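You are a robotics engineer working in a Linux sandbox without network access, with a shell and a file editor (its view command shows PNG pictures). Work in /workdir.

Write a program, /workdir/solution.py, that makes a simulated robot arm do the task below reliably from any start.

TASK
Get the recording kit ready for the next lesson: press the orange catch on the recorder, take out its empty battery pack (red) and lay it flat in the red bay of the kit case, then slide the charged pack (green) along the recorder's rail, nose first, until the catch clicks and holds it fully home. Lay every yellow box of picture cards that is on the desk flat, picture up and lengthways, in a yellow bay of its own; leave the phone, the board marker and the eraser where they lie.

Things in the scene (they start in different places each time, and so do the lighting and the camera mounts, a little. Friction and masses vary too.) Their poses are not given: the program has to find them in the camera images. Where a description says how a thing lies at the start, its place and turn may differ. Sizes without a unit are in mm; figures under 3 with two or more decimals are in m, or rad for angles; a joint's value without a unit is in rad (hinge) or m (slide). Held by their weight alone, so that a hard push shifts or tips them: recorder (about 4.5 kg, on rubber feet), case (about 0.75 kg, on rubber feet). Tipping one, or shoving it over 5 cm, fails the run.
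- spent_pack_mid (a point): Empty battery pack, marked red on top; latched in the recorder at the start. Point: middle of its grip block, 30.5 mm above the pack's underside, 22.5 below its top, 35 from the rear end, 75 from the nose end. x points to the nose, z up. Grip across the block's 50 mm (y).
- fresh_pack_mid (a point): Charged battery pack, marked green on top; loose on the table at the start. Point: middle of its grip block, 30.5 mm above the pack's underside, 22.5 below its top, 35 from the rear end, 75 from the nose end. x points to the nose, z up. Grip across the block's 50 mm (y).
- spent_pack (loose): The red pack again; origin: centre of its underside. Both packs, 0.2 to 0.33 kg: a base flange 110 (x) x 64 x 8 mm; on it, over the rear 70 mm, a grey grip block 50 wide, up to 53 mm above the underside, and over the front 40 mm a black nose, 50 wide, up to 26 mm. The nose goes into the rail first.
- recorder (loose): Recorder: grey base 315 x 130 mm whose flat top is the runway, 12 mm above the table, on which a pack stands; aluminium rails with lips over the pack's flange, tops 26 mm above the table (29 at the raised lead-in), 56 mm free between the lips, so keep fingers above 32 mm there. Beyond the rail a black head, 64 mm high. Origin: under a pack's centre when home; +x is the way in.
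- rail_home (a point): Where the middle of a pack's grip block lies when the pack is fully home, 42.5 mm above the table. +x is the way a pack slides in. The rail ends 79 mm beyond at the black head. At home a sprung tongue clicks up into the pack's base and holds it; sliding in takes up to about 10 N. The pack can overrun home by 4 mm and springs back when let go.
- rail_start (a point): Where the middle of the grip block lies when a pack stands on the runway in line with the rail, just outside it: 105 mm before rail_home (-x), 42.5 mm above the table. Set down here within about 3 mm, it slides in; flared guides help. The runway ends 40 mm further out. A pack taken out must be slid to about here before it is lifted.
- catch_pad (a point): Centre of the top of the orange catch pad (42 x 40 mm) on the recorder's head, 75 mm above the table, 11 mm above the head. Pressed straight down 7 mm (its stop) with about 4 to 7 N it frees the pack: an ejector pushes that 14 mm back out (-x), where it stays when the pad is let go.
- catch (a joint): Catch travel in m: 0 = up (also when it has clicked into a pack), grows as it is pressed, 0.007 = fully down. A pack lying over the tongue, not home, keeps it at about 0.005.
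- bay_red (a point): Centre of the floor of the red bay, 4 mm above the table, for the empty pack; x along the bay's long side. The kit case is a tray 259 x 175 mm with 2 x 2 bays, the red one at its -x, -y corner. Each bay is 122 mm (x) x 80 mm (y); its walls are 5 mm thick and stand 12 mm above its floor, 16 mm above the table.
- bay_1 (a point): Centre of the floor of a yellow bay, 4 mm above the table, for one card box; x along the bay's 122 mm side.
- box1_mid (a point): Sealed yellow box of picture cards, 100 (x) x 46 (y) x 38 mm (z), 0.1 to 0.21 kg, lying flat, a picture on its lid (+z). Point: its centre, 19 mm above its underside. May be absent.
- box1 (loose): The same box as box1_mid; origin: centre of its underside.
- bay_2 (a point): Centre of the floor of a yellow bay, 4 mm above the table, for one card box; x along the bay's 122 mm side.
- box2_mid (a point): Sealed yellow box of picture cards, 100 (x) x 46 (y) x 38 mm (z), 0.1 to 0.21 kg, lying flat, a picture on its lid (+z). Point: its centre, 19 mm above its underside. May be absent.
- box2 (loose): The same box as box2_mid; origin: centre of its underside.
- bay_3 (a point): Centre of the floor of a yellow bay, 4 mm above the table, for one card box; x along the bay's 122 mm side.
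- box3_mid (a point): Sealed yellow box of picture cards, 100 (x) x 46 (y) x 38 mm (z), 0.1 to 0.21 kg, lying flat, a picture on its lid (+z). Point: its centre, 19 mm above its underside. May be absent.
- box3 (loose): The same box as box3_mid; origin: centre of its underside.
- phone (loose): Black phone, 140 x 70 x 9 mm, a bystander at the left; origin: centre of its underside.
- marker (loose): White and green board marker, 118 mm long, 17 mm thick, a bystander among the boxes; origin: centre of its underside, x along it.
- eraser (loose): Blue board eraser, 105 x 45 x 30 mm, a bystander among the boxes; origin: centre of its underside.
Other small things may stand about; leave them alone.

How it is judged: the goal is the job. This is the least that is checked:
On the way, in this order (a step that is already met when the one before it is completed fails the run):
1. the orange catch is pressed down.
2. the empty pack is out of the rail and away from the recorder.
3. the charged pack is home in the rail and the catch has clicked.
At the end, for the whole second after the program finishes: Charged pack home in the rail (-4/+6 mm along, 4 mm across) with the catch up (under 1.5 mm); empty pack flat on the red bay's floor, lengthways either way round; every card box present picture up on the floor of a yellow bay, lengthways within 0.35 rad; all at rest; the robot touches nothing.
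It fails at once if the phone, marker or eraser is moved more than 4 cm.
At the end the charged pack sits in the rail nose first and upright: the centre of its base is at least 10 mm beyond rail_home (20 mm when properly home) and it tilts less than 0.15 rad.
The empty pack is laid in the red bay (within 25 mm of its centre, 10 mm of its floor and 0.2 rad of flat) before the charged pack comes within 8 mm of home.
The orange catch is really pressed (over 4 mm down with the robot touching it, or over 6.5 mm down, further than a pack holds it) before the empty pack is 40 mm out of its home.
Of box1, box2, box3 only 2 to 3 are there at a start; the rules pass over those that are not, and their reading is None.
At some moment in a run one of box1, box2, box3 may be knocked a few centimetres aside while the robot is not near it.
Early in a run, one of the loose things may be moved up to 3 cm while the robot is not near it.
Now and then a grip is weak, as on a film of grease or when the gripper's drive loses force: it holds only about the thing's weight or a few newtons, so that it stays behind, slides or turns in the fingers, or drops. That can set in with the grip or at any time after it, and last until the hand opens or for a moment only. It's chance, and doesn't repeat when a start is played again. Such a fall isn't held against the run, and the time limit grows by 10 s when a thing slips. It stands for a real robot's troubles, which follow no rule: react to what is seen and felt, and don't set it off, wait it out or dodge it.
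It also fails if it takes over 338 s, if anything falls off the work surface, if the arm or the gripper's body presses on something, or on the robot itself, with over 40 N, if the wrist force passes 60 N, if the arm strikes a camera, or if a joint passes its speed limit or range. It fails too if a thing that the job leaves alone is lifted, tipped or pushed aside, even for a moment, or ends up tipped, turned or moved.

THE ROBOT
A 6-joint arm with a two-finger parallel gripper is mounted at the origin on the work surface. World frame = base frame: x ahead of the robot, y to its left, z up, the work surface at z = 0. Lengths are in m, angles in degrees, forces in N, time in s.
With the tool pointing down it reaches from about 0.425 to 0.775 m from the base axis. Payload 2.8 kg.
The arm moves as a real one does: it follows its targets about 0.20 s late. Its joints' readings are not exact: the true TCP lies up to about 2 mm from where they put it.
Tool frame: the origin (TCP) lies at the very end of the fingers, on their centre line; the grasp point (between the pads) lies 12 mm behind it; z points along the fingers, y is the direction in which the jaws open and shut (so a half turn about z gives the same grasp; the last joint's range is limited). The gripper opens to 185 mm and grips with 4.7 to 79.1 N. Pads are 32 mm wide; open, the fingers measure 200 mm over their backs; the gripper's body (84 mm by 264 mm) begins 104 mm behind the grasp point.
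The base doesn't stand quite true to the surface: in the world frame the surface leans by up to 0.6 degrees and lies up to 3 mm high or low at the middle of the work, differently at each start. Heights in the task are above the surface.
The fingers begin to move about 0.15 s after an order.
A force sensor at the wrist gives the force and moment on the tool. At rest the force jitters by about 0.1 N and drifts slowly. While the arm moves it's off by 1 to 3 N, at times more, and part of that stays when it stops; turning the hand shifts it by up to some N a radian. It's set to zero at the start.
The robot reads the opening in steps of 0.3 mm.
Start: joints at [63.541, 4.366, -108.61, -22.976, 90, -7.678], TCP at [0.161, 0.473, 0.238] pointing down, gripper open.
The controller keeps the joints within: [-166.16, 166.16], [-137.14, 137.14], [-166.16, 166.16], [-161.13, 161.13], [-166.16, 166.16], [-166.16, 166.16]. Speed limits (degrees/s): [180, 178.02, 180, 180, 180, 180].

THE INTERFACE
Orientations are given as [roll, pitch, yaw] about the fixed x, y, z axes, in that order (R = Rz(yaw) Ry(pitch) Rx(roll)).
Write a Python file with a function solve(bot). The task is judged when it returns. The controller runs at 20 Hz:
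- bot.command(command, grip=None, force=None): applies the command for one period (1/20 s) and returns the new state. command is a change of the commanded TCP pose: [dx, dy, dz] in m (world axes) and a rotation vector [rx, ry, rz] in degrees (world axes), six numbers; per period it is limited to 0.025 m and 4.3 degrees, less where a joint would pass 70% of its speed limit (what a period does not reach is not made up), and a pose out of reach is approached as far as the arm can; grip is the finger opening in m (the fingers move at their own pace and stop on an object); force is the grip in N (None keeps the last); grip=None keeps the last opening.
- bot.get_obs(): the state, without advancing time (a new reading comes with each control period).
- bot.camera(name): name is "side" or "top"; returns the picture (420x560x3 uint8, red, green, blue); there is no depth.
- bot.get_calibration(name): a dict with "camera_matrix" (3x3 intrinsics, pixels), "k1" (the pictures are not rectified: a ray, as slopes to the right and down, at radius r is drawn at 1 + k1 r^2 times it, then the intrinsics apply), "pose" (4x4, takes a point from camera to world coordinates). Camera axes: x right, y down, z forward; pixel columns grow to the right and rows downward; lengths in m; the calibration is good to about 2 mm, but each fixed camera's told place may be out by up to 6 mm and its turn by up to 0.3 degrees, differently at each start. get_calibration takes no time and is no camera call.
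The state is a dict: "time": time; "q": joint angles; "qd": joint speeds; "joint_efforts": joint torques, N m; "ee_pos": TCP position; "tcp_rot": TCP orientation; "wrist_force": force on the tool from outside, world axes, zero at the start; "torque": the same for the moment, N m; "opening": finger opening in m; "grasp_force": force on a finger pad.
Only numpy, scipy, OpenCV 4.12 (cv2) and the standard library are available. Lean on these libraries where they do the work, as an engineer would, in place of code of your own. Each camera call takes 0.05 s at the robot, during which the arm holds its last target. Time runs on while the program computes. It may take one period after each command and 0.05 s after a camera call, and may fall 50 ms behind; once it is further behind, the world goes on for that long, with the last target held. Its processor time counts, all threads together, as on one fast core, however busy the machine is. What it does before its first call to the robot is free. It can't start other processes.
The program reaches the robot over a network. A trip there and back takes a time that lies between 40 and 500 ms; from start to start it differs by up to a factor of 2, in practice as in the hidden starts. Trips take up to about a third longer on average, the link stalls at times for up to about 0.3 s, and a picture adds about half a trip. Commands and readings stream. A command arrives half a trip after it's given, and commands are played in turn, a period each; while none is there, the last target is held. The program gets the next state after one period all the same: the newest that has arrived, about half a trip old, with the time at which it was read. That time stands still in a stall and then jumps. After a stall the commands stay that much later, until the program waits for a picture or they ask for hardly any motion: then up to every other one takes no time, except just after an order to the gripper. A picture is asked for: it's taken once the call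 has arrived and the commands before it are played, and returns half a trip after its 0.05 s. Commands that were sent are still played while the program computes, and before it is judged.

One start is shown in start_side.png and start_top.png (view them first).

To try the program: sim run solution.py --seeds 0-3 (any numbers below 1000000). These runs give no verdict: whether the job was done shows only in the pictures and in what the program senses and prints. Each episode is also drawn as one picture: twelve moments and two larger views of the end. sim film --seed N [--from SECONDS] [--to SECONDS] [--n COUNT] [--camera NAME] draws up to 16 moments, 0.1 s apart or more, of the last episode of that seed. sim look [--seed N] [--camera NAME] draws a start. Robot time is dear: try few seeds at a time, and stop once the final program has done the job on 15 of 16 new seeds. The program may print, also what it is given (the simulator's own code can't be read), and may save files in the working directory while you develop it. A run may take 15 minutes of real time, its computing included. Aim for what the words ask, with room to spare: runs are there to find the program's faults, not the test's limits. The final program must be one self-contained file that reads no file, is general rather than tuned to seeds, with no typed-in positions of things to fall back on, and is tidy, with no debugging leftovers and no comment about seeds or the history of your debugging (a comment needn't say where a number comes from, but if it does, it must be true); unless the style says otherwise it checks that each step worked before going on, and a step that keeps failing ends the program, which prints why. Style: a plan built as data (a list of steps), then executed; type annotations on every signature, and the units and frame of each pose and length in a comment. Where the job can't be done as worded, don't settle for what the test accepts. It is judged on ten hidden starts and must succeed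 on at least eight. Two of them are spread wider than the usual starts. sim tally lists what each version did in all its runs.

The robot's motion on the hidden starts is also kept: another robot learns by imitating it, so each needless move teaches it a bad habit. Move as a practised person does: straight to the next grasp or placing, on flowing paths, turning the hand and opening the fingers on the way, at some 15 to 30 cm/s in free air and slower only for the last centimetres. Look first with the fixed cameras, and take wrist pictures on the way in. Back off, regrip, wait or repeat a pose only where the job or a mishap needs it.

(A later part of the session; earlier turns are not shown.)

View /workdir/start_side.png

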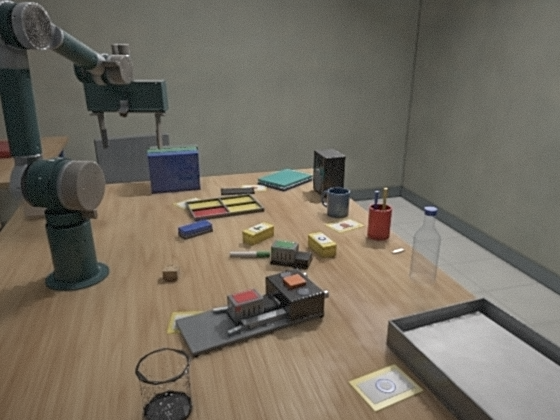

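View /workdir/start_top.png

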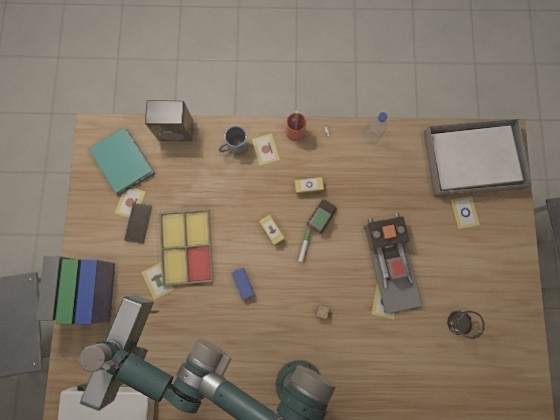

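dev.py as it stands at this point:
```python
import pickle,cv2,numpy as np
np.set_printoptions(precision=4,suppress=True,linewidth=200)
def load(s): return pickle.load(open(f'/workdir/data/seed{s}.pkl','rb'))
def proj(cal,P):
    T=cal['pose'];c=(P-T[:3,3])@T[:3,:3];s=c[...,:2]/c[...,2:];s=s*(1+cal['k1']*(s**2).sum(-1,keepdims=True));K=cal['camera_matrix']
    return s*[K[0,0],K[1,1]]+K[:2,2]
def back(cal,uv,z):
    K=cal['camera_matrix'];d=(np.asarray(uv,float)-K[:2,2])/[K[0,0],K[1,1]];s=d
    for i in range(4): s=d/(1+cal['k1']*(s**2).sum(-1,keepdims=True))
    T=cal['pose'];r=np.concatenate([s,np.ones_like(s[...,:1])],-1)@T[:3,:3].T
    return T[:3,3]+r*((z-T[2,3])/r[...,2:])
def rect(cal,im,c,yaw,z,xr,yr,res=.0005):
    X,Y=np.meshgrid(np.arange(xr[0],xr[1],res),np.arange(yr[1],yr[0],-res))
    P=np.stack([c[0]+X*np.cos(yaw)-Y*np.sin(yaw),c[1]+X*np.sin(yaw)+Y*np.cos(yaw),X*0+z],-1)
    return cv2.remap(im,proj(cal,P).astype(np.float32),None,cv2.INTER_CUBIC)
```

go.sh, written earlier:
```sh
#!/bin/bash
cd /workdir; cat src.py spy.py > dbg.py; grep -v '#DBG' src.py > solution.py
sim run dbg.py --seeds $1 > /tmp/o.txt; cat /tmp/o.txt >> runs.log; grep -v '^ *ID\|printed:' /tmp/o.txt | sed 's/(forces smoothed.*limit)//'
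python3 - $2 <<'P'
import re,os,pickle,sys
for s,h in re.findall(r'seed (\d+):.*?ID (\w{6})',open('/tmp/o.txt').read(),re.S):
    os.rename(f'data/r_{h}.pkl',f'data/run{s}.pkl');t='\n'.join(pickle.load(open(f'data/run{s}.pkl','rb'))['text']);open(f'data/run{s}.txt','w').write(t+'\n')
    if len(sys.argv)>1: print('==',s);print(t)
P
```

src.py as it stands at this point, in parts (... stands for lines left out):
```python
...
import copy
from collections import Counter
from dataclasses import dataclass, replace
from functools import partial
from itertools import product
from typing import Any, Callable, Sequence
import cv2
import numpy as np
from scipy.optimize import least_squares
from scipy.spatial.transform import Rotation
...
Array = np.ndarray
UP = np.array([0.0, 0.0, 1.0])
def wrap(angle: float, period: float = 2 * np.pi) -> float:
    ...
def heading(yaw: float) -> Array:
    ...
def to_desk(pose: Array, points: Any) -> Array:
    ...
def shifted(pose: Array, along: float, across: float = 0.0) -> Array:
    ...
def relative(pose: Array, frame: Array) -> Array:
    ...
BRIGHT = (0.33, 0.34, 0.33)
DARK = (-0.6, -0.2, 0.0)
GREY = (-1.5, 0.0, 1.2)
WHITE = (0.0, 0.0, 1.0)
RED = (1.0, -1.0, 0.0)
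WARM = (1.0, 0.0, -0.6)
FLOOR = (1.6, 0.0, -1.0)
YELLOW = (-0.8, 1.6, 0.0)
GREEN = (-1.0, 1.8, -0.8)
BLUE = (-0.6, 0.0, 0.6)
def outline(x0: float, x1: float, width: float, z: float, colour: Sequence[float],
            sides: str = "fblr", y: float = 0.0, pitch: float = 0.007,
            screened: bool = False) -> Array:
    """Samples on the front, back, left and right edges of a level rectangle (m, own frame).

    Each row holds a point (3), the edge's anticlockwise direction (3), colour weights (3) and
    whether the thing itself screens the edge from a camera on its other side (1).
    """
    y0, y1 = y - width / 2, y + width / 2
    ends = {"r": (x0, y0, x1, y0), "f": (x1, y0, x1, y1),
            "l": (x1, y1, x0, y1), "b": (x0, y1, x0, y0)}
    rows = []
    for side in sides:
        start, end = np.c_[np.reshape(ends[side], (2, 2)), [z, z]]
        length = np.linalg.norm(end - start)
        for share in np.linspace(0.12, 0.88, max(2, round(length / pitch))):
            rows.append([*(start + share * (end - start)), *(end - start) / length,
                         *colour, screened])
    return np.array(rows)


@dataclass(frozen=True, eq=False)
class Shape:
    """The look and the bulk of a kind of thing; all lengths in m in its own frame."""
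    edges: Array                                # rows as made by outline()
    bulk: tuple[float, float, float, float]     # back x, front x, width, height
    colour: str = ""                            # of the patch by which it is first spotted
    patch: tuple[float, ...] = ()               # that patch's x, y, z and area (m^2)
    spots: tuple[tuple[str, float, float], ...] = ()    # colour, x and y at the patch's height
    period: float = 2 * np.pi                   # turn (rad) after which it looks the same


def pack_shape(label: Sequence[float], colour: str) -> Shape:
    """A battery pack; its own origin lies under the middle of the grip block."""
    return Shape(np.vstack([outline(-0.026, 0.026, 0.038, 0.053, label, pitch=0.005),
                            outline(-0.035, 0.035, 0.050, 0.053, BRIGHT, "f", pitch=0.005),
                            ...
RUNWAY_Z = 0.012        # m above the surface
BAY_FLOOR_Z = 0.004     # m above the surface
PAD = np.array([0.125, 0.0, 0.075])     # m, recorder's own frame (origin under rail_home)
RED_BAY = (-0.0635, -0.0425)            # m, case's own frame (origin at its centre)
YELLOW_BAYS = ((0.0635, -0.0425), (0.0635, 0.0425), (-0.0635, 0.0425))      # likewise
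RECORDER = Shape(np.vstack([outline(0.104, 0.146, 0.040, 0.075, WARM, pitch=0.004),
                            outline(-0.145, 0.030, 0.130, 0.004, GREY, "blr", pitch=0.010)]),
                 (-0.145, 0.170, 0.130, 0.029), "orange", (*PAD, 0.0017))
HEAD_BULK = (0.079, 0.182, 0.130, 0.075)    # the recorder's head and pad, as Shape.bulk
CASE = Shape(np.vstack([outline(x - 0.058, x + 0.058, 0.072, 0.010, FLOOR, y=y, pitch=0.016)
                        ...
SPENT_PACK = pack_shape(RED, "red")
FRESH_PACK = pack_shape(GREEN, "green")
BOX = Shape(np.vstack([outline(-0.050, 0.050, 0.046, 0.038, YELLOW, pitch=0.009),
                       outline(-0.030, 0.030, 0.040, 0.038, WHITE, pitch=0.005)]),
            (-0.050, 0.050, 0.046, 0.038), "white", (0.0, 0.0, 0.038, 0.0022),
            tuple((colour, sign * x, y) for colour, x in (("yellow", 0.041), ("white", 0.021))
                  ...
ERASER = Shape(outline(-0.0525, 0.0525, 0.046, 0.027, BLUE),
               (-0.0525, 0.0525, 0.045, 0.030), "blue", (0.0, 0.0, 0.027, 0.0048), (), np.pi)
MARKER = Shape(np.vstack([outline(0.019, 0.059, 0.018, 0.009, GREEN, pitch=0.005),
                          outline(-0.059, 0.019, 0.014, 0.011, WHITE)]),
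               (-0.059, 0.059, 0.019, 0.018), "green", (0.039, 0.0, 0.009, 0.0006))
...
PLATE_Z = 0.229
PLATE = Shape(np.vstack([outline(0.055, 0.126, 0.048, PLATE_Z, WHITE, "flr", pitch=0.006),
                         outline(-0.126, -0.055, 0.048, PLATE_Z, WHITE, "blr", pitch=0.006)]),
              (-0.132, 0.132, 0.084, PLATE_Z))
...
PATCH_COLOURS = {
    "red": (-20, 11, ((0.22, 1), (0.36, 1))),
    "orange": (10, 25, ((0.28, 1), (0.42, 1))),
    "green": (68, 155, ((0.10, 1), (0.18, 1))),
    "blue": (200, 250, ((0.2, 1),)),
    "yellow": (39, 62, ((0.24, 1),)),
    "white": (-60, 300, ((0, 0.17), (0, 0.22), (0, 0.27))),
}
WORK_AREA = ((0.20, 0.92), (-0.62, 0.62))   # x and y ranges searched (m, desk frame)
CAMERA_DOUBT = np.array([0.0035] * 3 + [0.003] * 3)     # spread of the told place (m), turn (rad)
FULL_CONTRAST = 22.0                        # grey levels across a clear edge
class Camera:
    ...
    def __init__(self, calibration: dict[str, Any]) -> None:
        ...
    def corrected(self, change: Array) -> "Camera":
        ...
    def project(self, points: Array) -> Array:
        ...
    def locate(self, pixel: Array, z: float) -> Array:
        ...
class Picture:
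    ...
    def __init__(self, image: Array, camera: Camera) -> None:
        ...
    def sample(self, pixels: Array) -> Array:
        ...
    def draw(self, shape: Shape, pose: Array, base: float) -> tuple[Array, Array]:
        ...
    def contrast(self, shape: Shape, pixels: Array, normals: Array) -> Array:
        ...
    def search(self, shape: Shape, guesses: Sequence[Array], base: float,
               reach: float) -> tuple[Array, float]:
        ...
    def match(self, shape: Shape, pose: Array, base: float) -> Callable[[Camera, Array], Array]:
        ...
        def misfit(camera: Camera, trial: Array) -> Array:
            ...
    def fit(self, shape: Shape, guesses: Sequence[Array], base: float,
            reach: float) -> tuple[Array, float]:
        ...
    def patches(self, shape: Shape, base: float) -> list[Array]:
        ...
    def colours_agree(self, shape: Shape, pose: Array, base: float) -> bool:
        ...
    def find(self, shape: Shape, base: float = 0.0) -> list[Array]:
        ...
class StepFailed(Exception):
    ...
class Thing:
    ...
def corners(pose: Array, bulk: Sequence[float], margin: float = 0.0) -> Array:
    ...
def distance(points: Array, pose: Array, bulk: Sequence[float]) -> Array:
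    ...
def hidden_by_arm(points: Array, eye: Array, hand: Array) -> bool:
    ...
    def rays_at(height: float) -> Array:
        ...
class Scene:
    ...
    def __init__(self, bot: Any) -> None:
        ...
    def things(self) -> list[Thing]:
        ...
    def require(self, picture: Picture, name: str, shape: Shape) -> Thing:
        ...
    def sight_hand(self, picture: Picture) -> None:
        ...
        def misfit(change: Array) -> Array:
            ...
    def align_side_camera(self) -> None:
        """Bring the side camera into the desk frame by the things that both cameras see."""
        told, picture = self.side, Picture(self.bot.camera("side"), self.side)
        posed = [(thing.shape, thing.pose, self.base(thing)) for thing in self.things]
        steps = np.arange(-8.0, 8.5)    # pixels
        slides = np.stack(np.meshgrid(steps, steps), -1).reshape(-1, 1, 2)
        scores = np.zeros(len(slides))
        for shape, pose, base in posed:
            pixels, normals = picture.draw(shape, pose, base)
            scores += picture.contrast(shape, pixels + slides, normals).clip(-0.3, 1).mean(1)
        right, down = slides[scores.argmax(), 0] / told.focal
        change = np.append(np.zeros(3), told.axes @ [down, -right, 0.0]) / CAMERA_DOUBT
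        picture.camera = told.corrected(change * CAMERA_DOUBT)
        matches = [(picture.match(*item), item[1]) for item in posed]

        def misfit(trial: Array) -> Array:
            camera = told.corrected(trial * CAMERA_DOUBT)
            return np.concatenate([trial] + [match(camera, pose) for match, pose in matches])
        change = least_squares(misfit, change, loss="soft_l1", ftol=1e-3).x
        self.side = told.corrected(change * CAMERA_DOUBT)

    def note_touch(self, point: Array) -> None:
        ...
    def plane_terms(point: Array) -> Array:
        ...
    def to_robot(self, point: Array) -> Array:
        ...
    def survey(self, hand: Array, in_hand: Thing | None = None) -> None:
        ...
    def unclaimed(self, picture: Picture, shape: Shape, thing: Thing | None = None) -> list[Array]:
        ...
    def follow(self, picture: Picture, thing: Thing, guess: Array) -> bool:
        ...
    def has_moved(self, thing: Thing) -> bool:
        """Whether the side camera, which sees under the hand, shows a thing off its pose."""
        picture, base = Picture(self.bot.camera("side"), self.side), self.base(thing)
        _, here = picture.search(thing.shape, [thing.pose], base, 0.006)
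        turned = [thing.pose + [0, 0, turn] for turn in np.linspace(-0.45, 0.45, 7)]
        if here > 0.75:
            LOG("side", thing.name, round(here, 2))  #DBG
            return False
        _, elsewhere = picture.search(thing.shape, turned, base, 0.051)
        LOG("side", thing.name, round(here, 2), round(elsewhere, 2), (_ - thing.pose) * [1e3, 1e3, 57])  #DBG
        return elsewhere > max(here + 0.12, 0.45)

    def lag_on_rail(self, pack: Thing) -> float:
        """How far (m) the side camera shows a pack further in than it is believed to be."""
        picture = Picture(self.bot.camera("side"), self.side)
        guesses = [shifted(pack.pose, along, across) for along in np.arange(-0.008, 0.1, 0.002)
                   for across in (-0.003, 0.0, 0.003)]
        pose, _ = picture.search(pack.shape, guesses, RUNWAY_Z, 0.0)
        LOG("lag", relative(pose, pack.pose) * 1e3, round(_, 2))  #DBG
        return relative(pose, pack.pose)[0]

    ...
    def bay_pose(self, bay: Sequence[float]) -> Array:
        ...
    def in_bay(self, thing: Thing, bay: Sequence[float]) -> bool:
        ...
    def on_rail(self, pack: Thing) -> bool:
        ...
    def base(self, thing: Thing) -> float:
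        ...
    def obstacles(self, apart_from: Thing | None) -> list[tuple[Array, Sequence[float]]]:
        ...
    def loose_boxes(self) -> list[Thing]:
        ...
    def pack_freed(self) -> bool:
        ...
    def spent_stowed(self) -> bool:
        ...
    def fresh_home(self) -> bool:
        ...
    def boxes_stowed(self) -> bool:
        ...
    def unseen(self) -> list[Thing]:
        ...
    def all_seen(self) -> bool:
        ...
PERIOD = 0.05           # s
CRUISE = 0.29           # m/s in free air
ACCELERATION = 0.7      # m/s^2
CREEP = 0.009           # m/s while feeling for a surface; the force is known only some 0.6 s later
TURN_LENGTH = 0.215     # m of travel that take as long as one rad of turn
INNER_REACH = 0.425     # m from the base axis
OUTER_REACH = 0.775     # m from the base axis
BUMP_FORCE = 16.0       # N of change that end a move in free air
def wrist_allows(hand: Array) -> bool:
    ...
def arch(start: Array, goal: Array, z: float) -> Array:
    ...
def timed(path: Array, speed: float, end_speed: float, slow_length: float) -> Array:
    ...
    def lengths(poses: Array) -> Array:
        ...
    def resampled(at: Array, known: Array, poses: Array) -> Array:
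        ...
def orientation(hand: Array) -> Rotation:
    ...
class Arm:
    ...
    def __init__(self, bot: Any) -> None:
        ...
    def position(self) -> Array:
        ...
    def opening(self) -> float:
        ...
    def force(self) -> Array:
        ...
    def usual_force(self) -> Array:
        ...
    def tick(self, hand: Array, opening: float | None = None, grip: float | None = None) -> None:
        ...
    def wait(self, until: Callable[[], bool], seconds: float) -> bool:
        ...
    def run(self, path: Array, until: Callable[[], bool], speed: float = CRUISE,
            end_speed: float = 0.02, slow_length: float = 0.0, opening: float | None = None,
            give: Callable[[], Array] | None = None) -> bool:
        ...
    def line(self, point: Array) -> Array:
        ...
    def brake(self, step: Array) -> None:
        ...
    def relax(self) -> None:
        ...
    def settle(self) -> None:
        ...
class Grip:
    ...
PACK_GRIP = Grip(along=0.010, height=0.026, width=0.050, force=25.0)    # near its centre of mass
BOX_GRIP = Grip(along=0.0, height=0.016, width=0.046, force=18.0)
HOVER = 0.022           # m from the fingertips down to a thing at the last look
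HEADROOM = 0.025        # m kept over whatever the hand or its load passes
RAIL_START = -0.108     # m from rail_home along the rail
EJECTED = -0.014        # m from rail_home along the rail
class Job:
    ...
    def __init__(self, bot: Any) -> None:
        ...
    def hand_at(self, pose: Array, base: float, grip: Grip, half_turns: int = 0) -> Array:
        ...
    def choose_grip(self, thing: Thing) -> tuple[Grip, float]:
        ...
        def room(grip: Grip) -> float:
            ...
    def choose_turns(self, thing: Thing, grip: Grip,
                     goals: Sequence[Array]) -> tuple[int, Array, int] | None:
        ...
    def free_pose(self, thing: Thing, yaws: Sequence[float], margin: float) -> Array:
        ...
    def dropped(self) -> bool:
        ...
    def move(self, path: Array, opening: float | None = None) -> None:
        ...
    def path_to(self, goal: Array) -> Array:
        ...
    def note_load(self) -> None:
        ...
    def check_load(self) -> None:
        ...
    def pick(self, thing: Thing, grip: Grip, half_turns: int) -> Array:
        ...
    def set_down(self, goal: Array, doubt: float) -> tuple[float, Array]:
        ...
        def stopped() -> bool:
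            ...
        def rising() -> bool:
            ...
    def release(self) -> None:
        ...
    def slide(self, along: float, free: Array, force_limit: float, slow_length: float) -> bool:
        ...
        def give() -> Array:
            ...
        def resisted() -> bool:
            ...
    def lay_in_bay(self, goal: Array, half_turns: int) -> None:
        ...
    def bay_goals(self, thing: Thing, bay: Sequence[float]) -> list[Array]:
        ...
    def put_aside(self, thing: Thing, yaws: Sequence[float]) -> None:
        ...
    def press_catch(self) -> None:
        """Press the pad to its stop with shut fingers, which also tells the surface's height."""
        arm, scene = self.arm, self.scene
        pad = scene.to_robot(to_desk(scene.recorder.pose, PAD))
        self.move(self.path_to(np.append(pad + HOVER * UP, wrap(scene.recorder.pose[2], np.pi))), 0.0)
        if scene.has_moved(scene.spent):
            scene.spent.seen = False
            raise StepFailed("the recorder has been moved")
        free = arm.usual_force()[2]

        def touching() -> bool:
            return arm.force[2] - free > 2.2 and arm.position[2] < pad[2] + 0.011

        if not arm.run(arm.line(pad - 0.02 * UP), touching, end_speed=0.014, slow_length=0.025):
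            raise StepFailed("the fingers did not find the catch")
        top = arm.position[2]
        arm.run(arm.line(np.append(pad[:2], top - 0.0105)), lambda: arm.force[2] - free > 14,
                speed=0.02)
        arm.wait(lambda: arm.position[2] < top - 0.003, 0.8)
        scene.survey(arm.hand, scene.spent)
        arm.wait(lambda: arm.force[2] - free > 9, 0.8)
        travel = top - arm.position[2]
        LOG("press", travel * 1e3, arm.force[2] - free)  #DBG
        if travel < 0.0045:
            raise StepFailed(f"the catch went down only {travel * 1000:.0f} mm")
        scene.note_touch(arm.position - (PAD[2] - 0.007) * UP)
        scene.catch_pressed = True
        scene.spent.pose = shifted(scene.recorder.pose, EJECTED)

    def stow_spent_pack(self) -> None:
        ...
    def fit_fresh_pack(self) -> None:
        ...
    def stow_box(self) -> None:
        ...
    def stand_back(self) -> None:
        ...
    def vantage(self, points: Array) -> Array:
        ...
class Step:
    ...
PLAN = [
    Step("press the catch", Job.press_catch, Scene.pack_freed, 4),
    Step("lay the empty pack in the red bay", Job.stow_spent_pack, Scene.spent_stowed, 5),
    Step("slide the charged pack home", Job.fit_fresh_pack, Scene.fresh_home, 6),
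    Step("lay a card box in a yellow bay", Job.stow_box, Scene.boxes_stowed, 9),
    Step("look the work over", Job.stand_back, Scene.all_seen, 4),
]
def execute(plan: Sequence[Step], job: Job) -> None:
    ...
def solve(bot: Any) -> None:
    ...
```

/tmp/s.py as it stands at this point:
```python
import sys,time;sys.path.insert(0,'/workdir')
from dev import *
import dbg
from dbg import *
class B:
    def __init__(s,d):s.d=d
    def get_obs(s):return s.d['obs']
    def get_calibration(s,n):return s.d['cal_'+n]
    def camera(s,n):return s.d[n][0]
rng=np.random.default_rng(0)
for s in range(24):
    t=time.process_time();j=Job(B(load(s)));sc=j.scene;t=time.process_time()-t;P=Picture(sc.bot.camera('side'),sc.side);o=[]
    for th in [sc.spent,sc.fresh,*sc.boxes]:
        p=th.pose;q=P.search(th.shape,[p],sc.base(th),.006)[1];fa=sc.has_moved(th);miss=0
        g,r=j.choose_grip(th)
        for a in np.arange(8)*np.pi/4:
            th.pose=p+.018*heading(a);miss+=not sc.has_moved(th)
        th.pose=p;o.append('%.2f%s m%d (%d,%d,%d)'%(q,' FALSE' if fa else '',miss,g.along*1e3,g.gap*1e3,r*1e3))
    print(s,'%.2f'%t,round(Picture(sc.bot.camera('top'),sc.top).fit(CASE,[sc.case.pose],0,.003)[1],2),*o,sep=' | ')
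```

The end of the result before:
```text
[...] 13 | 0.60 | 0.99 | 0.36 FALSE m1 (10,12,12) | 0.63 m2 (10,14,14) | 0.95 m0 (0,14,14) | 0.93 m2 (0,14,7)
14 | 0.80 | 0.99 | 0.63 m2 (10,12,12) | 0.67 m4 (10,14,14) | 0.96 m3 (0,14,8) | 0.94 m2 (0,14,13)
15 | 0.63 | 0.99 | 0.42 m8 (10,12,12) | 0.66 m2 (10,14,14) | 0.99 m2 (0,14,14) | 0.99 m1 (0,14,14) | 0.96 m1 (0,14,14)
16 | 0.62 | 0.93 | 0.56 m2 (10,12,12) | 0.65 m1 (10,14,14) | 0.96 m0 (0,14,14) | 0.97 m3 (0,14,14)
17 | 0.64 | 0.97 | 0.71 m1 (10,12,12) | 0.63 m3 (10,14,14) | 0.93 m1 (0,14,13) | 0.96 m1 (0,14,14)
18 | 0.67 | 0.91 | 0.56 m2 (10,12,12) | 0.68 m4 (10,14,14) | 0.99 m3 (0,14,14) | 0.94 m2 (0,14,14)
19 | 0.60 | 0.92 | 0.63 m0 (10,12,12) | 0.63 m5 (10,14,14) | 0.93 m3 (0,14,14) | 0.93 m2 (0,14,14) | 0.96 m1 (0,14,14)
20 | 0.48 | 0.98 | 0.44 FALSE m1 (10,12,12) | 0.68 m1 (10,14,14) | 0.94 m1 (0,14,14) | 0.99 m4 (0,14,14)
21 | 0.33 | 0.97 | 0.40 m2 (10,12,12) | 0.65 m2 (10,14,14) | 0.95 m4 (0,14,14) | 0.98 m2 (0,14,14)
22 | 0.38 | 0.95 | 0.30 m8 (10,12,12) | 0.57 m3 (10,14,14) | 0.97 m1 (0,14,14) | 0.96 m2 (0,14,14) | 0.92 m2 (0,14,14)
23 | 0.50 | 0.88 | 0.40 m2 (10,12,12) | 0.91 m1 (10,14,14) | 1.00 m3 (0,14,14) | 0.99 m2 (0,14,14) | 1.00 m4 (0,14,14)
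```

```bash
cd /workdir; cat > ed.py <<'E'
s=open('/workdir/src.py').read()
def R(a,b):
    global s
    assert s.count(a)==1,(s.count(a),a)
    s=s.replace(a,b)
def F(a,b,new):
    global s
    i=s.index(a);j=s.index(b,i);s=s[:i]+new+s[j:]
def W(): open('/workdir/src.py','w').write(s); open('/workdir/dbg.py','w').write(s+open('/workdir/spy.py').read())
E
python3 - <<'E'
from ed import *
R('''looks the same

''','''looks the same

    def top_only(self) -> "Shape":
        """The shape with just the edges at its patch's height, which show from any side."""
        return replace(self, edges=self.edges[np.isclose(self.edges[:, 2], self.patch[2])])

''')
R("posed = [(thing.shape, thing","posed = [(thing.shape.top_only(), thing")
F("        _, here = picture.search","    def lag_on_rail",'''        shape = thing.shape.top_only()
        _, here = picture.search(shape, [thing.pose], base, 0.003)
        if here > 0.88:
            LOG("side", thing.name, round(here, 2))  #DBG
            return False
        turned = [thing.pose + [0, 0, turn] for turn in np.linspace(-0.6, 0.6, 9)]
        _, elsewhere = picture.search(shape, turned, base, 0.06)
        LOG("side", thing.name, round(here, 2), round(elsewhere, 2), (_ - thing.pose) * [1e3, 1e3, 57])  #DBG
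        return elsewhere > max(here + 0.16, 0.55)

''')
R("scene.has_moved(scene.spent)","scene.has_moved(scene.recorder)")
W()
E
sed -i 's/\[sc.spent,sc.fresh/[sc.recorder,sc.fresh/' /tmp/s.py; python3 /tmp/s.py | sed 's/([-0-9,]*)//g'; time ./go.sh 0-1 v
```

```text
0 | 0.49 | 0.97 | 0.77 m1  | 0.74 m0  | 1.00 m0  | 0.99 m0 
1 | 0.49 | 0.98 | 0.92 m0  | 0.64 m0  | 0.95 m0  | 0.97 m0  | 0.96 m0 
2 | 0.36 | 0.78 | 0.77 m0  | 0.49 m8  | 0.86 m1  | 0.91 m0  | 0.85 m1 
3 | 0.54 | 0.98 | 0.82 m0  | 0.65 m0  | 0.97 m0  | 0.97 m0  | 1.00 m0 
4 | 0.41 | 0.95 | 0.84 m1  | 0.64 m0  | 0.94 m0  | 1.00 m0 
5 | 0.73 | 0.98 | 0.86 m0  | 0.75 m0  | 0.96 m0  | 0.96 m0 
6 | 0.49 | 0.94 | 0.85 m1  | 0.67 m0  | 0.88 m0  | 0.90 m0  | 0.96 m0 
7 | 0.43 | 0.94 | 0.91 m0  | 0.75 m0  | 0.94 m0  | 0.98 m0  | 0.88 m0 
8 | 0.51 | 0.98 | 0.93 m1  | 0.67 m0  | 0.93 m0  | 0.89 m0 
9 | 0.48 | 0.97 | 0.85 m0  | 0.60 m0  | 1.00 m0  | 0.98 m0 
10 | 0.38 | 0.92 | 0.84 m1  | 0.57 m0  | 0.91 m0  | 0.97 m0 
11 | 0.53 | 0.94 | 0.91 m1  | 0.88 m0  | 0.95 m0  | 0.83 m0  | 1.00 m0 
12 | 0.55 | 0.91 | 0.93 m0  | 0.78 m3  | 0.87 m1  | 0.93 m1  | 0.95 m0 
13 | 0.48 | 0.99 | 0.87 m0  | 0.63 m0  | 0.95 m0  | 0.93 m0 
14 | 0.76 | 0.99 | 0.90 m0  | 0.67 m2  | 0.96 m0  | 0.94 m0 
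15 | 0.64 | 0.99 | 0.84 m1  | 0.66 m0  | 0.99 m0  | 1.00 m0  | 0.97 m0 
16 | 0.59 | 0.93 | 0.91 m0  | 0.65 m0  | 0.96 m0  | 0.97 m0 
17 | 0.67 | 0.97 | 0.79 m1  | 0.63 m0  | 0.93 m0  | 0.96 m0 
18 | 0.65 | 0.91 | 0.91 m0  | 0.67 m2  | 0.99 m0  | 0.94 m0 
19 | 0.54 | 0.92 | 0.94 m1  | 0.62 m2  | 0.94 m0  | 0.93 m2  | 0.97 m0 
20 | 0.37 | 0.98 | 0.93 m0  | 0.68 m0  | 0.94 m0  | 0.99 m0 
21 | 0.45 | 0.97 | 0.85 m1  | 0.65 m1  | 0.95 m0  | 0.98 m0 
22 | 0.42 | 0.95 | 0.78 m0  | 0.57 m0  | 0.97 m0  | 0.96 m0  | 0.93 m0 
23 | 0.63 | 0.88 | 0.90 m1  | 0.91 m0  | 1.00 m0  | 1.00 m0  | 1.00 m0 
seed 0: ran (7.38 s, 0.3 s of it while the program computed)
  peaks : {'wrist_N': 23.64, 'joint_speed': 0.2}
    Trying to lay the empty pack in the red bay: the hand bumped into something.
    Stopped: the hand bumped into something.
seed 1: ran (59.29 s, 0.77 s of it while the program computed)
  peaks : {'wrist_N': 39.06, 'joint_speed': 0.5}
    Trying to lay a card box in a yellow bay: the card box did not come down where it should.
    The kit is ready.
seed 0 drawn, picture: /workdir/pics/film_27_0.png
seed 1 drawn, picture: /workdir/pics/film_27_1.png
2 run
== 0
  0.27 plate [ 4.63  3.49 -0.21] [4.63 3.49] 1.0
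  0.97 STEP press the catch
  3.90 side recorder 0.94
  5.71 plate [-1.25 -2.08  0.41] [3.75 1.03] 0.95
  5.71 press 6.838583064886064 19.637106476184954
  5.71 touch [660.13 210.47   3.2 ] expected 0.0
  5.71 STEP lay the empty pack in the red bay
  5.71 pick empty pack [0.53 0.25 6.04] Grip(along=0.01, height=0.026, width=0.05, force=25.0, gap=0.012, turn=0.0) [ 0.53  0.24  0.04 -0.24]
== 1
  0.30 plate [-5.43  8.61 -0.11] [-5.43  8.61] 0.98
  1.02 STEP press the catch
  4.90 side recorder 0.96
  7.01 plate [-0.43  3.81  0.13] [-5.53 11.9 ] 1.0
  7.01 press 7.271637221597057 16.553538741537285
  7.01 touch [ 658.32 -185.36   -0.72] expected 0.0
  7.01 STEP lay the empty pack in the red bay
  7.01 pick empty pack [ 0.52 -0.21  0.23] Grip(along=0.01, height=0.026, width=0.05, force=25.0, gap=0.012, turn=0.0) [ 0.53 -0.22  0.04  0.23]
  8.88 plate [ 0.5   0.68 -0.22] [-4.5  11.96] 1.0
  8.88 gripped 49.9 [0.48 0.39 1.62] [-1.43  0.86  1.37]
 10.15 slid [35.29  8.34  1.21] [2.83 0.15 8.89]
 10.78 lag [ 2. -3.  0.] 0.46
 14.67 landed [1.07 1.03 2.03] True [-3.71 -3.74 16.36]
 14.67 touch [324.3  309.38   1.65] expected -0.4
 15.15 plate [ 1.98 -0.31  0.6 ] [-3.38  9.68] 0.95
 15.23 STEP slide the charged pack home
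 15.23 pick charged pack [ 0.42 -0.06  6.04] Grip(along=0.01, height=0.026, width=0.05, force=25.0, gap=0.014, turn=0.0) [ 0.43 -0.07  0.03 -0.25]
 17.83 side charged pack 0.73 0.82 [  0.    3.  -34.2]
 19.04 plate [-0.03 -0.18  0.2 ] [-4.42 10.65] 1.0
 19.04 saw empty pack [-4.46 10.56 -4.13] 0.67
 19.04 gripped 49.9 [0.55 0.35 1.51] [0.76 3.55 0.83]
 21.12 landed [0.83 0.4  2.27] True [-1.85  2.09 11.64]
 24.27 slid [-5.7  -1.36  1.56] [-30.32   2.54  14.74]
 24.82 plate [-0.52  0.51 -0.42] [-5.13 12.04] 0.98
 24.82 saw recorder [ 3.3  -0.08 -0.36] 0.8
 24.82 STEP lay a card box in a yellow bay
 24.89 pick card box [ 0.54 -0.    2.59] Grip(along=0.0, height=0.016, width=0.046, force=18.0, gap=0.014, turn=0.0) [ 0.55 -0.01  0.02 -0.55]
 26.79 side card box 0.97
 28.07 plate [-0.28  0.13  0.25] [-5.19 11.11] 1.0
 28.07 saw recorder [ 3.08  0.07 -0.69] 0.91
 28.07 saw charged pack [ 4.46  0.15 -2.8 ] 0.79
 28.07 gripped 45.9 [0.52 0.43 1.52] [-1.11  0.62  2.17]
 32.46 landed [ 0.17  0.54 -6.19] False [-0.31 -0.1   1.93]
 32.97 plate [ 0.62 -1.47 -0.19] [-4.48  8.82] 1.0
 35.62 saw card box [  5.01 -10.02  -0.73] 0.81
 35.67 missing empty pack False [ 0.31  0.32 -0.1 ]
 38.37 saw empty pack [-0.1   0.52 -1.22] 0.66
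 38.50 saw card box [ 42.63  40.31 -15.03] 0.97
 38.50 missing card box True [0.64 0.05 1.12]
 38.50 saw eraser [  20.36   -5.67 -152.79] 0.84
 38.50 missing eraser True [0.57 0.1  0.07]
 38.50 STEP lay a card box in a yellow bay
 38.50 pick card box [0.64 0.05 1.12] Grip(along=-0.02, height=0.016, width=0.046, force=18.0, gap=0.014, turn=0.0) [0.64 0.02 0.02 1.12]
 40.77 side card box 0.94
 42.07 plate [-1.32  0.08 -0.22] [-6.55 10.95] 0.78
 42.07 gripped 45.9 [0.67 0.41 1.56] [-1.01  0.66  1.79]
 45.27 landed [1.48 0.84 1.93] True [-4.1  -4.91 13.32]
 45.27 touch [443.55 390.61   3.48] expected 1.5
 45.79 plate [ 1.01 -0.   -0.02] [-4.16  9.9 ] 0.89
 45.79 saw card box [ -0.57 -11.69   2.99] 0.76
 45.79 saw eraser [-3.07  1.64 -0.3 ] 1.0
 45.84 STEP lay a card box in a yellow bay
 45.84 pick card box [0.65 0.19 0.6 ] Grip(along=0.0, height=0.016, width=0.046, force=18.0, gap=0.014, turn=0.0) [0.66 0.18 0.02 0.6 ]
 48.05 side card box 0.81 0.81 [0.   3.   8.55]
 49.34 plate [-0.51  0.14  0.37] [-5.89 10.58] 0.95
 49.34 saw card box [ 1.04 10.48 -0.94] 0.85
 49.34 saw card box [-6.35 13.11 -0.67] 0.92
 49.34 gripped 45.9 [0.61 0.57 1.63] [-1.69 -0.18  2.06]
 52.33 landed [2.08 1.04 3.56] True [-5.29 -6.46 19.89]
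 52.33 touch [336.93 393.58   6.32] expected 2.7
 52.88 plate [0.6  0.6  0.22] [-4.23 10.38] 0.97
 52.91 STEP look the work over
 55.83 saw card box [-5.67 12.97 -0.61] 0.71
 55.93 missing card box False [0.46 0.31 3.11]
 57.79 saw card box [ 0.58 -1.19  0.55] 0.89

real	1m27.769s
user	0m0.493s
sys	0m0.048s
```

```bash
cd /workdir; cat > pp.py <<'E'
import sys
from dev import *
D=pickle.load(open(f'data/run{sys.argv[1]}.pkl','rb'));a,b=float(sys.argv[2]),float(sys.argv[3]);L=[]
for n,im,o in D['pics']:
    if a<=o['time']<=b and (len(sys.argv)<5 or n==sys.argv[4]):
        c=cv2.resize(im[130:340,110:450],None,fx=1.9,fy=1.9,interpolation=2);cv2.putText(c,'%.1f'%o['time'],(5,25),0,.9,(255,255,255),2);L.append(c)
L=L[:12]
while len(L)%3:L.append(L[0]*0)
cv2.imwrite('/tmp/pp.png',np.vstack([np.hstack(L[i:i+3]) for i in range(0,len(L),3)])[...,::-1])
E
cat > tr.py <<'E'
import sys
from dev import *
np.set_printoptions(precision=1,floatmode='fixed')
D=pickle.load(open(f'data/run{sys.argv[1]}.pkl','rb'));a,b=float(sys.argv[2]),float(sys.argv[3]);p=D['pics'][0][2]['ee_pos'].copy();k=int(sys.argv[4]) if len(sys.argv)>4 else 3
for i,(c,g,o) in enumerate(D['log']):
    p=p+c[:3]
    if a<=o['time']<=b and (i%k==0 or g is not None):print('%.2f'%o['time'],p*1e3,o['ee_pos']*1e3,'F',o['wrist_force'],'%.1f %.1f'%(o['opening']*1e3,o['grasp_force']),o['tcp_rot'],'' if g is None else g)
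E
python3 pp.py 1 10 42.5; python3 tr.py 1 8 11.5 4;echo; python3 tr.py 1 20.3 32.6 4
```

View /tmp/pp.png

```text
8.21 [ 531.4 -218.6   37.3] [ 545.2 -214.9   81.0] F [-5.0  0.1 -1.1] 62.7 0.0 [-179.9    0.1   13.1] 
8.28 [ 531.4 -218.6   37.3] [ 538.8 -216.7   73.2] F [-4.8 -0.6  0.8] 71.1 0.0 [-180.0    0.0   13.1] 0.036000000000000004
8.41 [ 531.4 -218.6   37.3] [ 532.6 -217.6   56.3] F [-3.2 -0.7 -0.2] 73.9 0.0 [-179.9    0.1   13.1] 
9.09 [ 519.9 -221.3   37.4] [ 532.1 -218.4   38.9] F [-5.2  0.4  4.5] 49.9 25.0 [179.9  -0.1  13.3] 
9.29 [ 502.8 -225.2   37.6] [ 532.0 -218.4   38.9] F [-1.8  2.2  8.0] 49.9 25.0 [179.9  -0.1  13.4] 
9.50 [ 485.8 -229.2   38.1] [ 526.1 -220.9   38.9] F [ 1.5  0.4 15.2] 49.9 25.0 [179.8  -0.3  13.4] 
9.68 [ 468.7 -233.3   38.7] [ 514.3 -223.6   38.7] F [ 0.6  0.0 11.0] 49.9 25.0 [179.8  -0.2  13.4] 
9.91 [ 451.6 -237.3   39.1] [ 495.5 -227.6   38.4] F [ 0.1  0.1 11.7] 49.9 25.0 [179.9  -0.1  13.4] 
10.10 [ 440.5 -239.9   39.5] [ 478.9 -231.2   38.5] F [0.4 0.3 9.7] 49.9 25.0 [179.9  -0.1  13.4] 
10.29 [ 439.2 -240.2   39.6] [ 462.2 -235.0   38.7] F [ 0.1 -0.2  8.5] 49.9 25.0 [180.0  -0.0  13.4] 
10.86 [ 439.2 -240.2   47.3] [ 440.0 -239.7   38.9] F [-1.0  0.2  6.3] 49.9 25.0 [-179.9    0.0   13.4] 
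11.12 [ 439.7 -236.5   78.4] [ 439.8 -239.7   39.0] F [-1.6 -0.5  2.8] 49.9 25.0 [-179.9    0.0   13.4] 
11.32 [ 443.7 -197.1  100.1] [ 436.4 -237.7   43.7] F [-3.7  0.7 -3.5] 49.9 25.0 [-179.6    0.4   13.3] 

20.32 [ 439.5 -243.6   42.1] [ 436.9 -197.5   76.6] F [-3.4 -1.9 -1.3] 49.9 24.9 [179.9  -0.1   6.8] 
20.51 [ 439.5 -243.6   39.1] [ 436.2 -228.1   61.6] F [-2.9 -1.1 -2.3] 49.9 24.9 [-179.7    0.3   11.8] 
20.73 [ 439.5 -243.6   37.3] [ 437.1 -239.4   46.0] F [-3.4 -1.0 -3.3] 49.9 24.9 [-179.7    0.2   13.8] 
20.89 [ 439.5 -243.6   35.5] [ 438.8 -241.8   41.7] F [-3.6 -0.9 -3.1] 49.9 24.9 [-179.9    0.1   14.1] 
21.12 [ 439.8 -242.8   40.0] [ 440.3 -243.2   40.0] F [-5.8  1.5  9.0] 49.9 24.9 [179.9  -0.1  14.2] 
21.32 [ 448.8 -240.5   40.5] [ 441.6 -244.2   39.8] F [-7.7  2.4 19.2] 49.9 25.0 [179.7  -0.3  14.2] 
21.49 [ 460.3 -237.4   41.3] [ 442.5 -244.8   39.7] F [-8.3  3.1 19.0] 49.9 25.1 [179.5  -0.4  14.2] 
21.73 [ 471.9 -234.5   41.7] [ 444.8 -243.6   40.0] F [-4.0 -1.3 -1.0] 49.9 25.0 [179.9  -0.1  14.0] 
21.91 [ 483.4 -231.6   41.6] [ 454.6 -240.1   42.8] F [-3.9 -0.9 -2.5] 49.9 25.0 [179.8  -0.1  14.1] 
22.13 [ 495.0 -228.7   41.4] [ 466.8 -235.2   42.1] F [-4.0 -0.0 -6.8] 49.9 25.0 [-180.0    0.0   14.2] 
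22.31 [ 506.5 -225.8   41.1] [ 477.0 -232.5   41.9] F [-4.4 -1.0 -8.1] 49.9 25.0 [-180.0    0.1   14.2] 
22.52 [ 518.1 -222.9   40.7] [ 489.1 -229.5   41.7] F [-5.3 -1.4 -9.4] 49.9 25.0 [-179.9    0.1   14.2] 
22.73 [ 529.6 -220.0   40.3] [ 501.6 -226.4   41.5] F [ -5.4  -1.7 -10.8] 49.9 25.0 [-180.0    0.1   14.2] 
22.90 [ 535.8 -218.5   39.8] [ 511.4 -224.1   41.3] F [ -5.3  -1.1 -11.1] 49.9 25.0 [-180.0    0.1   14.2] 
23.10 [ 539.6 -217.5   39.4] [ 523.0 -221.4   41.1] F [ -8.2  -1.4 -10.4] 49.9 25.0 [-180.0    0.0   14.2] 
23.33 [ 543.5 -216.6   38.9] [ 533.6 -218.9   41.0] F [-10.7  -1.2  -6.2] 49.9 25.0 [179.9  -0.0  14.2] 
23.52 [ 547.3 -215.6   38.7] [ 538.1 -218.0   40.9] F [-9.9 -0.8 -4.7] 49.9 25.0 [179.9  -0.0  14.2] 
23.71 [ 551.2 -214.5   38.5] [ 542.0 -217.2   40.8] F [-9.9 -0.7 -3.0] 49.9 25.0 [179.9  -0.1  14.2] 
23.91 [ 555.0 -213.5   38.4] [ 546.1 -216.3   40.7] F [-10.5  -0.5  -1.6] 49.9 25.0 [179.9  -0.1  14.2] 
24.13 [ 556.0 -213.3   38.4] [ 550.2 -215.4   40.5] F [-17.5  -2.4   1.0] 49.9 25.0 [179.9  -0.1  14.1] 
24.27 [ 550.5 -215.7   39.1] [ 550.5 -215.7   39.1] F [-34.2   2.0  15.1] 49.9 25.0 [179.9   0.3  14.0] 
24.32 [ 550.5 -215.7   39.1] [ 550.9 -215.6   39.1] F [-34.7   0.5  14.5] 49.9 25.0 [179.9   0.3  14.0] 0.064
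25.03 [ 550.5 -215.7   46.6] [ 553.1 -213.4   40.1] F [-3.2 -0.5 -0.1] 64.0 0.0 [180.0  -0.1  14.3] 
25.23 [ 550.5 -210.6   76.7] [ 551.7 -214.3   40.1] F [-3.4 -0.4 -0.1] 64.0 0.0 [-180.0   -0.1   14.3] 
25.38 [ 550.2 -182.4   93.8] [ 551.5 -215.0   43.3] F [-3.3 -0.4 -0.5] 64.0 0.0 [179.9  -0.1  14.2] 0.074
25.40 [ 550.0 -168.7   96.9] [ 551.1 -214.8   43.9] F [-3.2 -0.7 -0.2] 64.0 0.0 [180.0  -0.1  14.2] 
25.65 [ 549.4 -112.3  100.0] [ 548.3 -210.6   71.0] F [-3.8 -2.1  0.1] 64.0 0.0 [-179.9    0.1   12.4] 
25.83 [548.8 -56.0  96.2] [ 552.4 -189.9   94.2] F [-2.9 -1.7  1.7] 71.4 0.0 [179.7  -0.5   7.1] 
26.05 [548.4 -19.3  78.2] [ 551.2 -140.1  101.3] F [-3.1 -0.4  1.2] 73.9 0.0 [180.0  -0.3  -4.1] 
26.19 [548.3 -13.4  63.1] [ 550.2 -100.7  101.1] F [-4.6  0.2  0.3] 73.9 0.0 [-180.0   -0.1  -12.8] 
26.80 [548.3 -13.2  57.0] [549.2 -15.7  65.7] F [-5.8  1.3 -0.1] 73.9 0.0 [-179.9   -0.1  -31.6] 
27.08 [548.3 -13.2  33.9] [548.9 -13.2  61.9] F [-5.4  1.3  0.1] 73.9 0.0 [-179.9   -0.0  -31.8] 
27.29 [548.3 -13.2  18.9] [549.0 -12.8  60.3] F [-5.4  1.5  0.5] 73.9 0.0 [-179.9   -0.1  -31.7] 
27.46 [548.3 -13.2  16.2] [549.5 -12.9  50.3] F [-5.8  1.6  0.3] 73.9 0.0 [-179.9   -0.2  -31.7] 0.032
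27.51 [548.3 -13.2  16.2] [549.2 -12.8  44.6] F [-5.2  1.2  1.0] 73.9 0.0 [-179.9   -0.1  -31.7] 
28.18 [548.3 -13.2  19.6] [548.9 -12.8  17.7] F [-7.2  1.8  3.8] 45.9 18.0 [-180.0   -0.1  -31.7] 
28.34 [548.3 -13.2  46.8] [548.9 -12.8  17.4] F [-4.6  1.8  1.6] 45.9 18.0 [-180.0   -0.1  -31.7] 
28.57 [545.0  -1.5  82.0] [547.2 -12.6  17.7] F [-5.3  1.2 -2.0] 45.9 18.0 [179.9   0.2 -31.8] 
28.74 [531.4  47.1  96.9] [543.7 -12.0  31.6] F [-6.0  1.5 -1.9] 45.9 18.0 [179.7   0.7 -31.8] 
28.91 [516.1 102.2  98.0] [544.6  -9.0  60.6] F [-5.0 -0.3 -0.3] 45.9 18.0 [179.8   0.4 -31.4] 
29.17 [500.7 157.2  98.0] [537.8  33.8  93.8] F [-5.1  0.9  0.2] 45.9 18.0 [-179.9   -0.3  -27.3] 
29.37 [485.3 212.3  98.0] [522.5  86.8  98.2] F [-5.0  1.6 -1.1] 45.9 18.0 [-180.0   -0.1  -22.3] 
29.57 [470.0 267.0  93.2] [506.7 140.8  98.2] F [-4.0  0.5 -1.8] 45.9 18.0 [180.0   0.0 -17.2] 
29.75 [460.2 301.9  69.3] [490.6 189.3  98.1] F [-5.1  0.3 -0.8] 45.9 18.0 [179.9   0.1 -12.5] 
29.93 [459.6 304.0  36.6] [477.8 236.8  97.6] F [-3.9  0.0  0.3] 45.9 18.0 [-180.0   -0.0   -8.0] 
30.15 [459.6 304.0  25.0] [462.8 286.1  81.0] F [-5.0  1.3  0.2] 45.9 18.0 [179.9   0.1  -3.2] 
30.35 [459.6 304.0  21.8] [461.1 302.5  53.2] F [-3.3  0.3 -1.2] 45.9 18.0 [-180.0   -0.1   -1.8] 
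30.56 [459.6 304.0  20.0] [459.7 304.0  31.9] F [-4.1  0.1 -1.4] 45.9 18.0 [180.0   0.1  -1.6] 
30.76 [459.6 304.0  18.3] [460.2 304.3  25.2] F [-4.4 -0.0 -1.3] 45.9 18.0 [-180.0   -0.0   -1.6] 
30.95 [459.6 304.0  16.5] [460.2 304.5  22.4] F [-4.0 -0.3 -0.8] 45.9 18.0 [-180.0   -0.0   -1.6] 
31.18 [459.6 304.0  14.7] [460.3 304.6  20.2] F [-4.2 -0.1  1.8] 45.9 18.0 [-180.0   -0.1   -1.6] 
31.38 [459.6 304.0  14.3] [460.2 304.5  18.2] F [-4.0  0.1  1.9] 45.9 18.0 [-180.0   -0.0   -1.6] 
31.57 [459.6 304.0  14.3] [459.9 304.6  16.3] F [-4.2  0.5  1.7] 45.9 18.0 [-180.0   -0.0   -1.6] 
31.75 [459.6 304.0  14.3] [459.8 304.5  15.2] F [-4.2  0.9  1.7] 45.9 18.0 [180.0  -0.0  -1.6] 
31.97 [459.6 304.0  14.3] [459.8 304.5  15.1] F [-4.4  0.9  1.8] 45.9 18.0 [-180.0   -0.0   -1.6] 
32.17 [459.6 304.0  14.3] [459.8 304.5  15.1] F [-4.3  0.9  1.7] 45.9 18.0 [180.0  -0.0  -1.6] 
32.38 [459.6 304.0  14.3] [459.8 304.5  15.1] F [-4.1  1.0  1.8] 45.9 18.0 [180.0  -0.0  -1.6] 
32.51 [459.8 304.5  15.1] [459.8 304.6  15.1] F [-4.2  0.9  1.9] 45.9 18.0 [-180.0   -0.0   -1.6] 0.06
```

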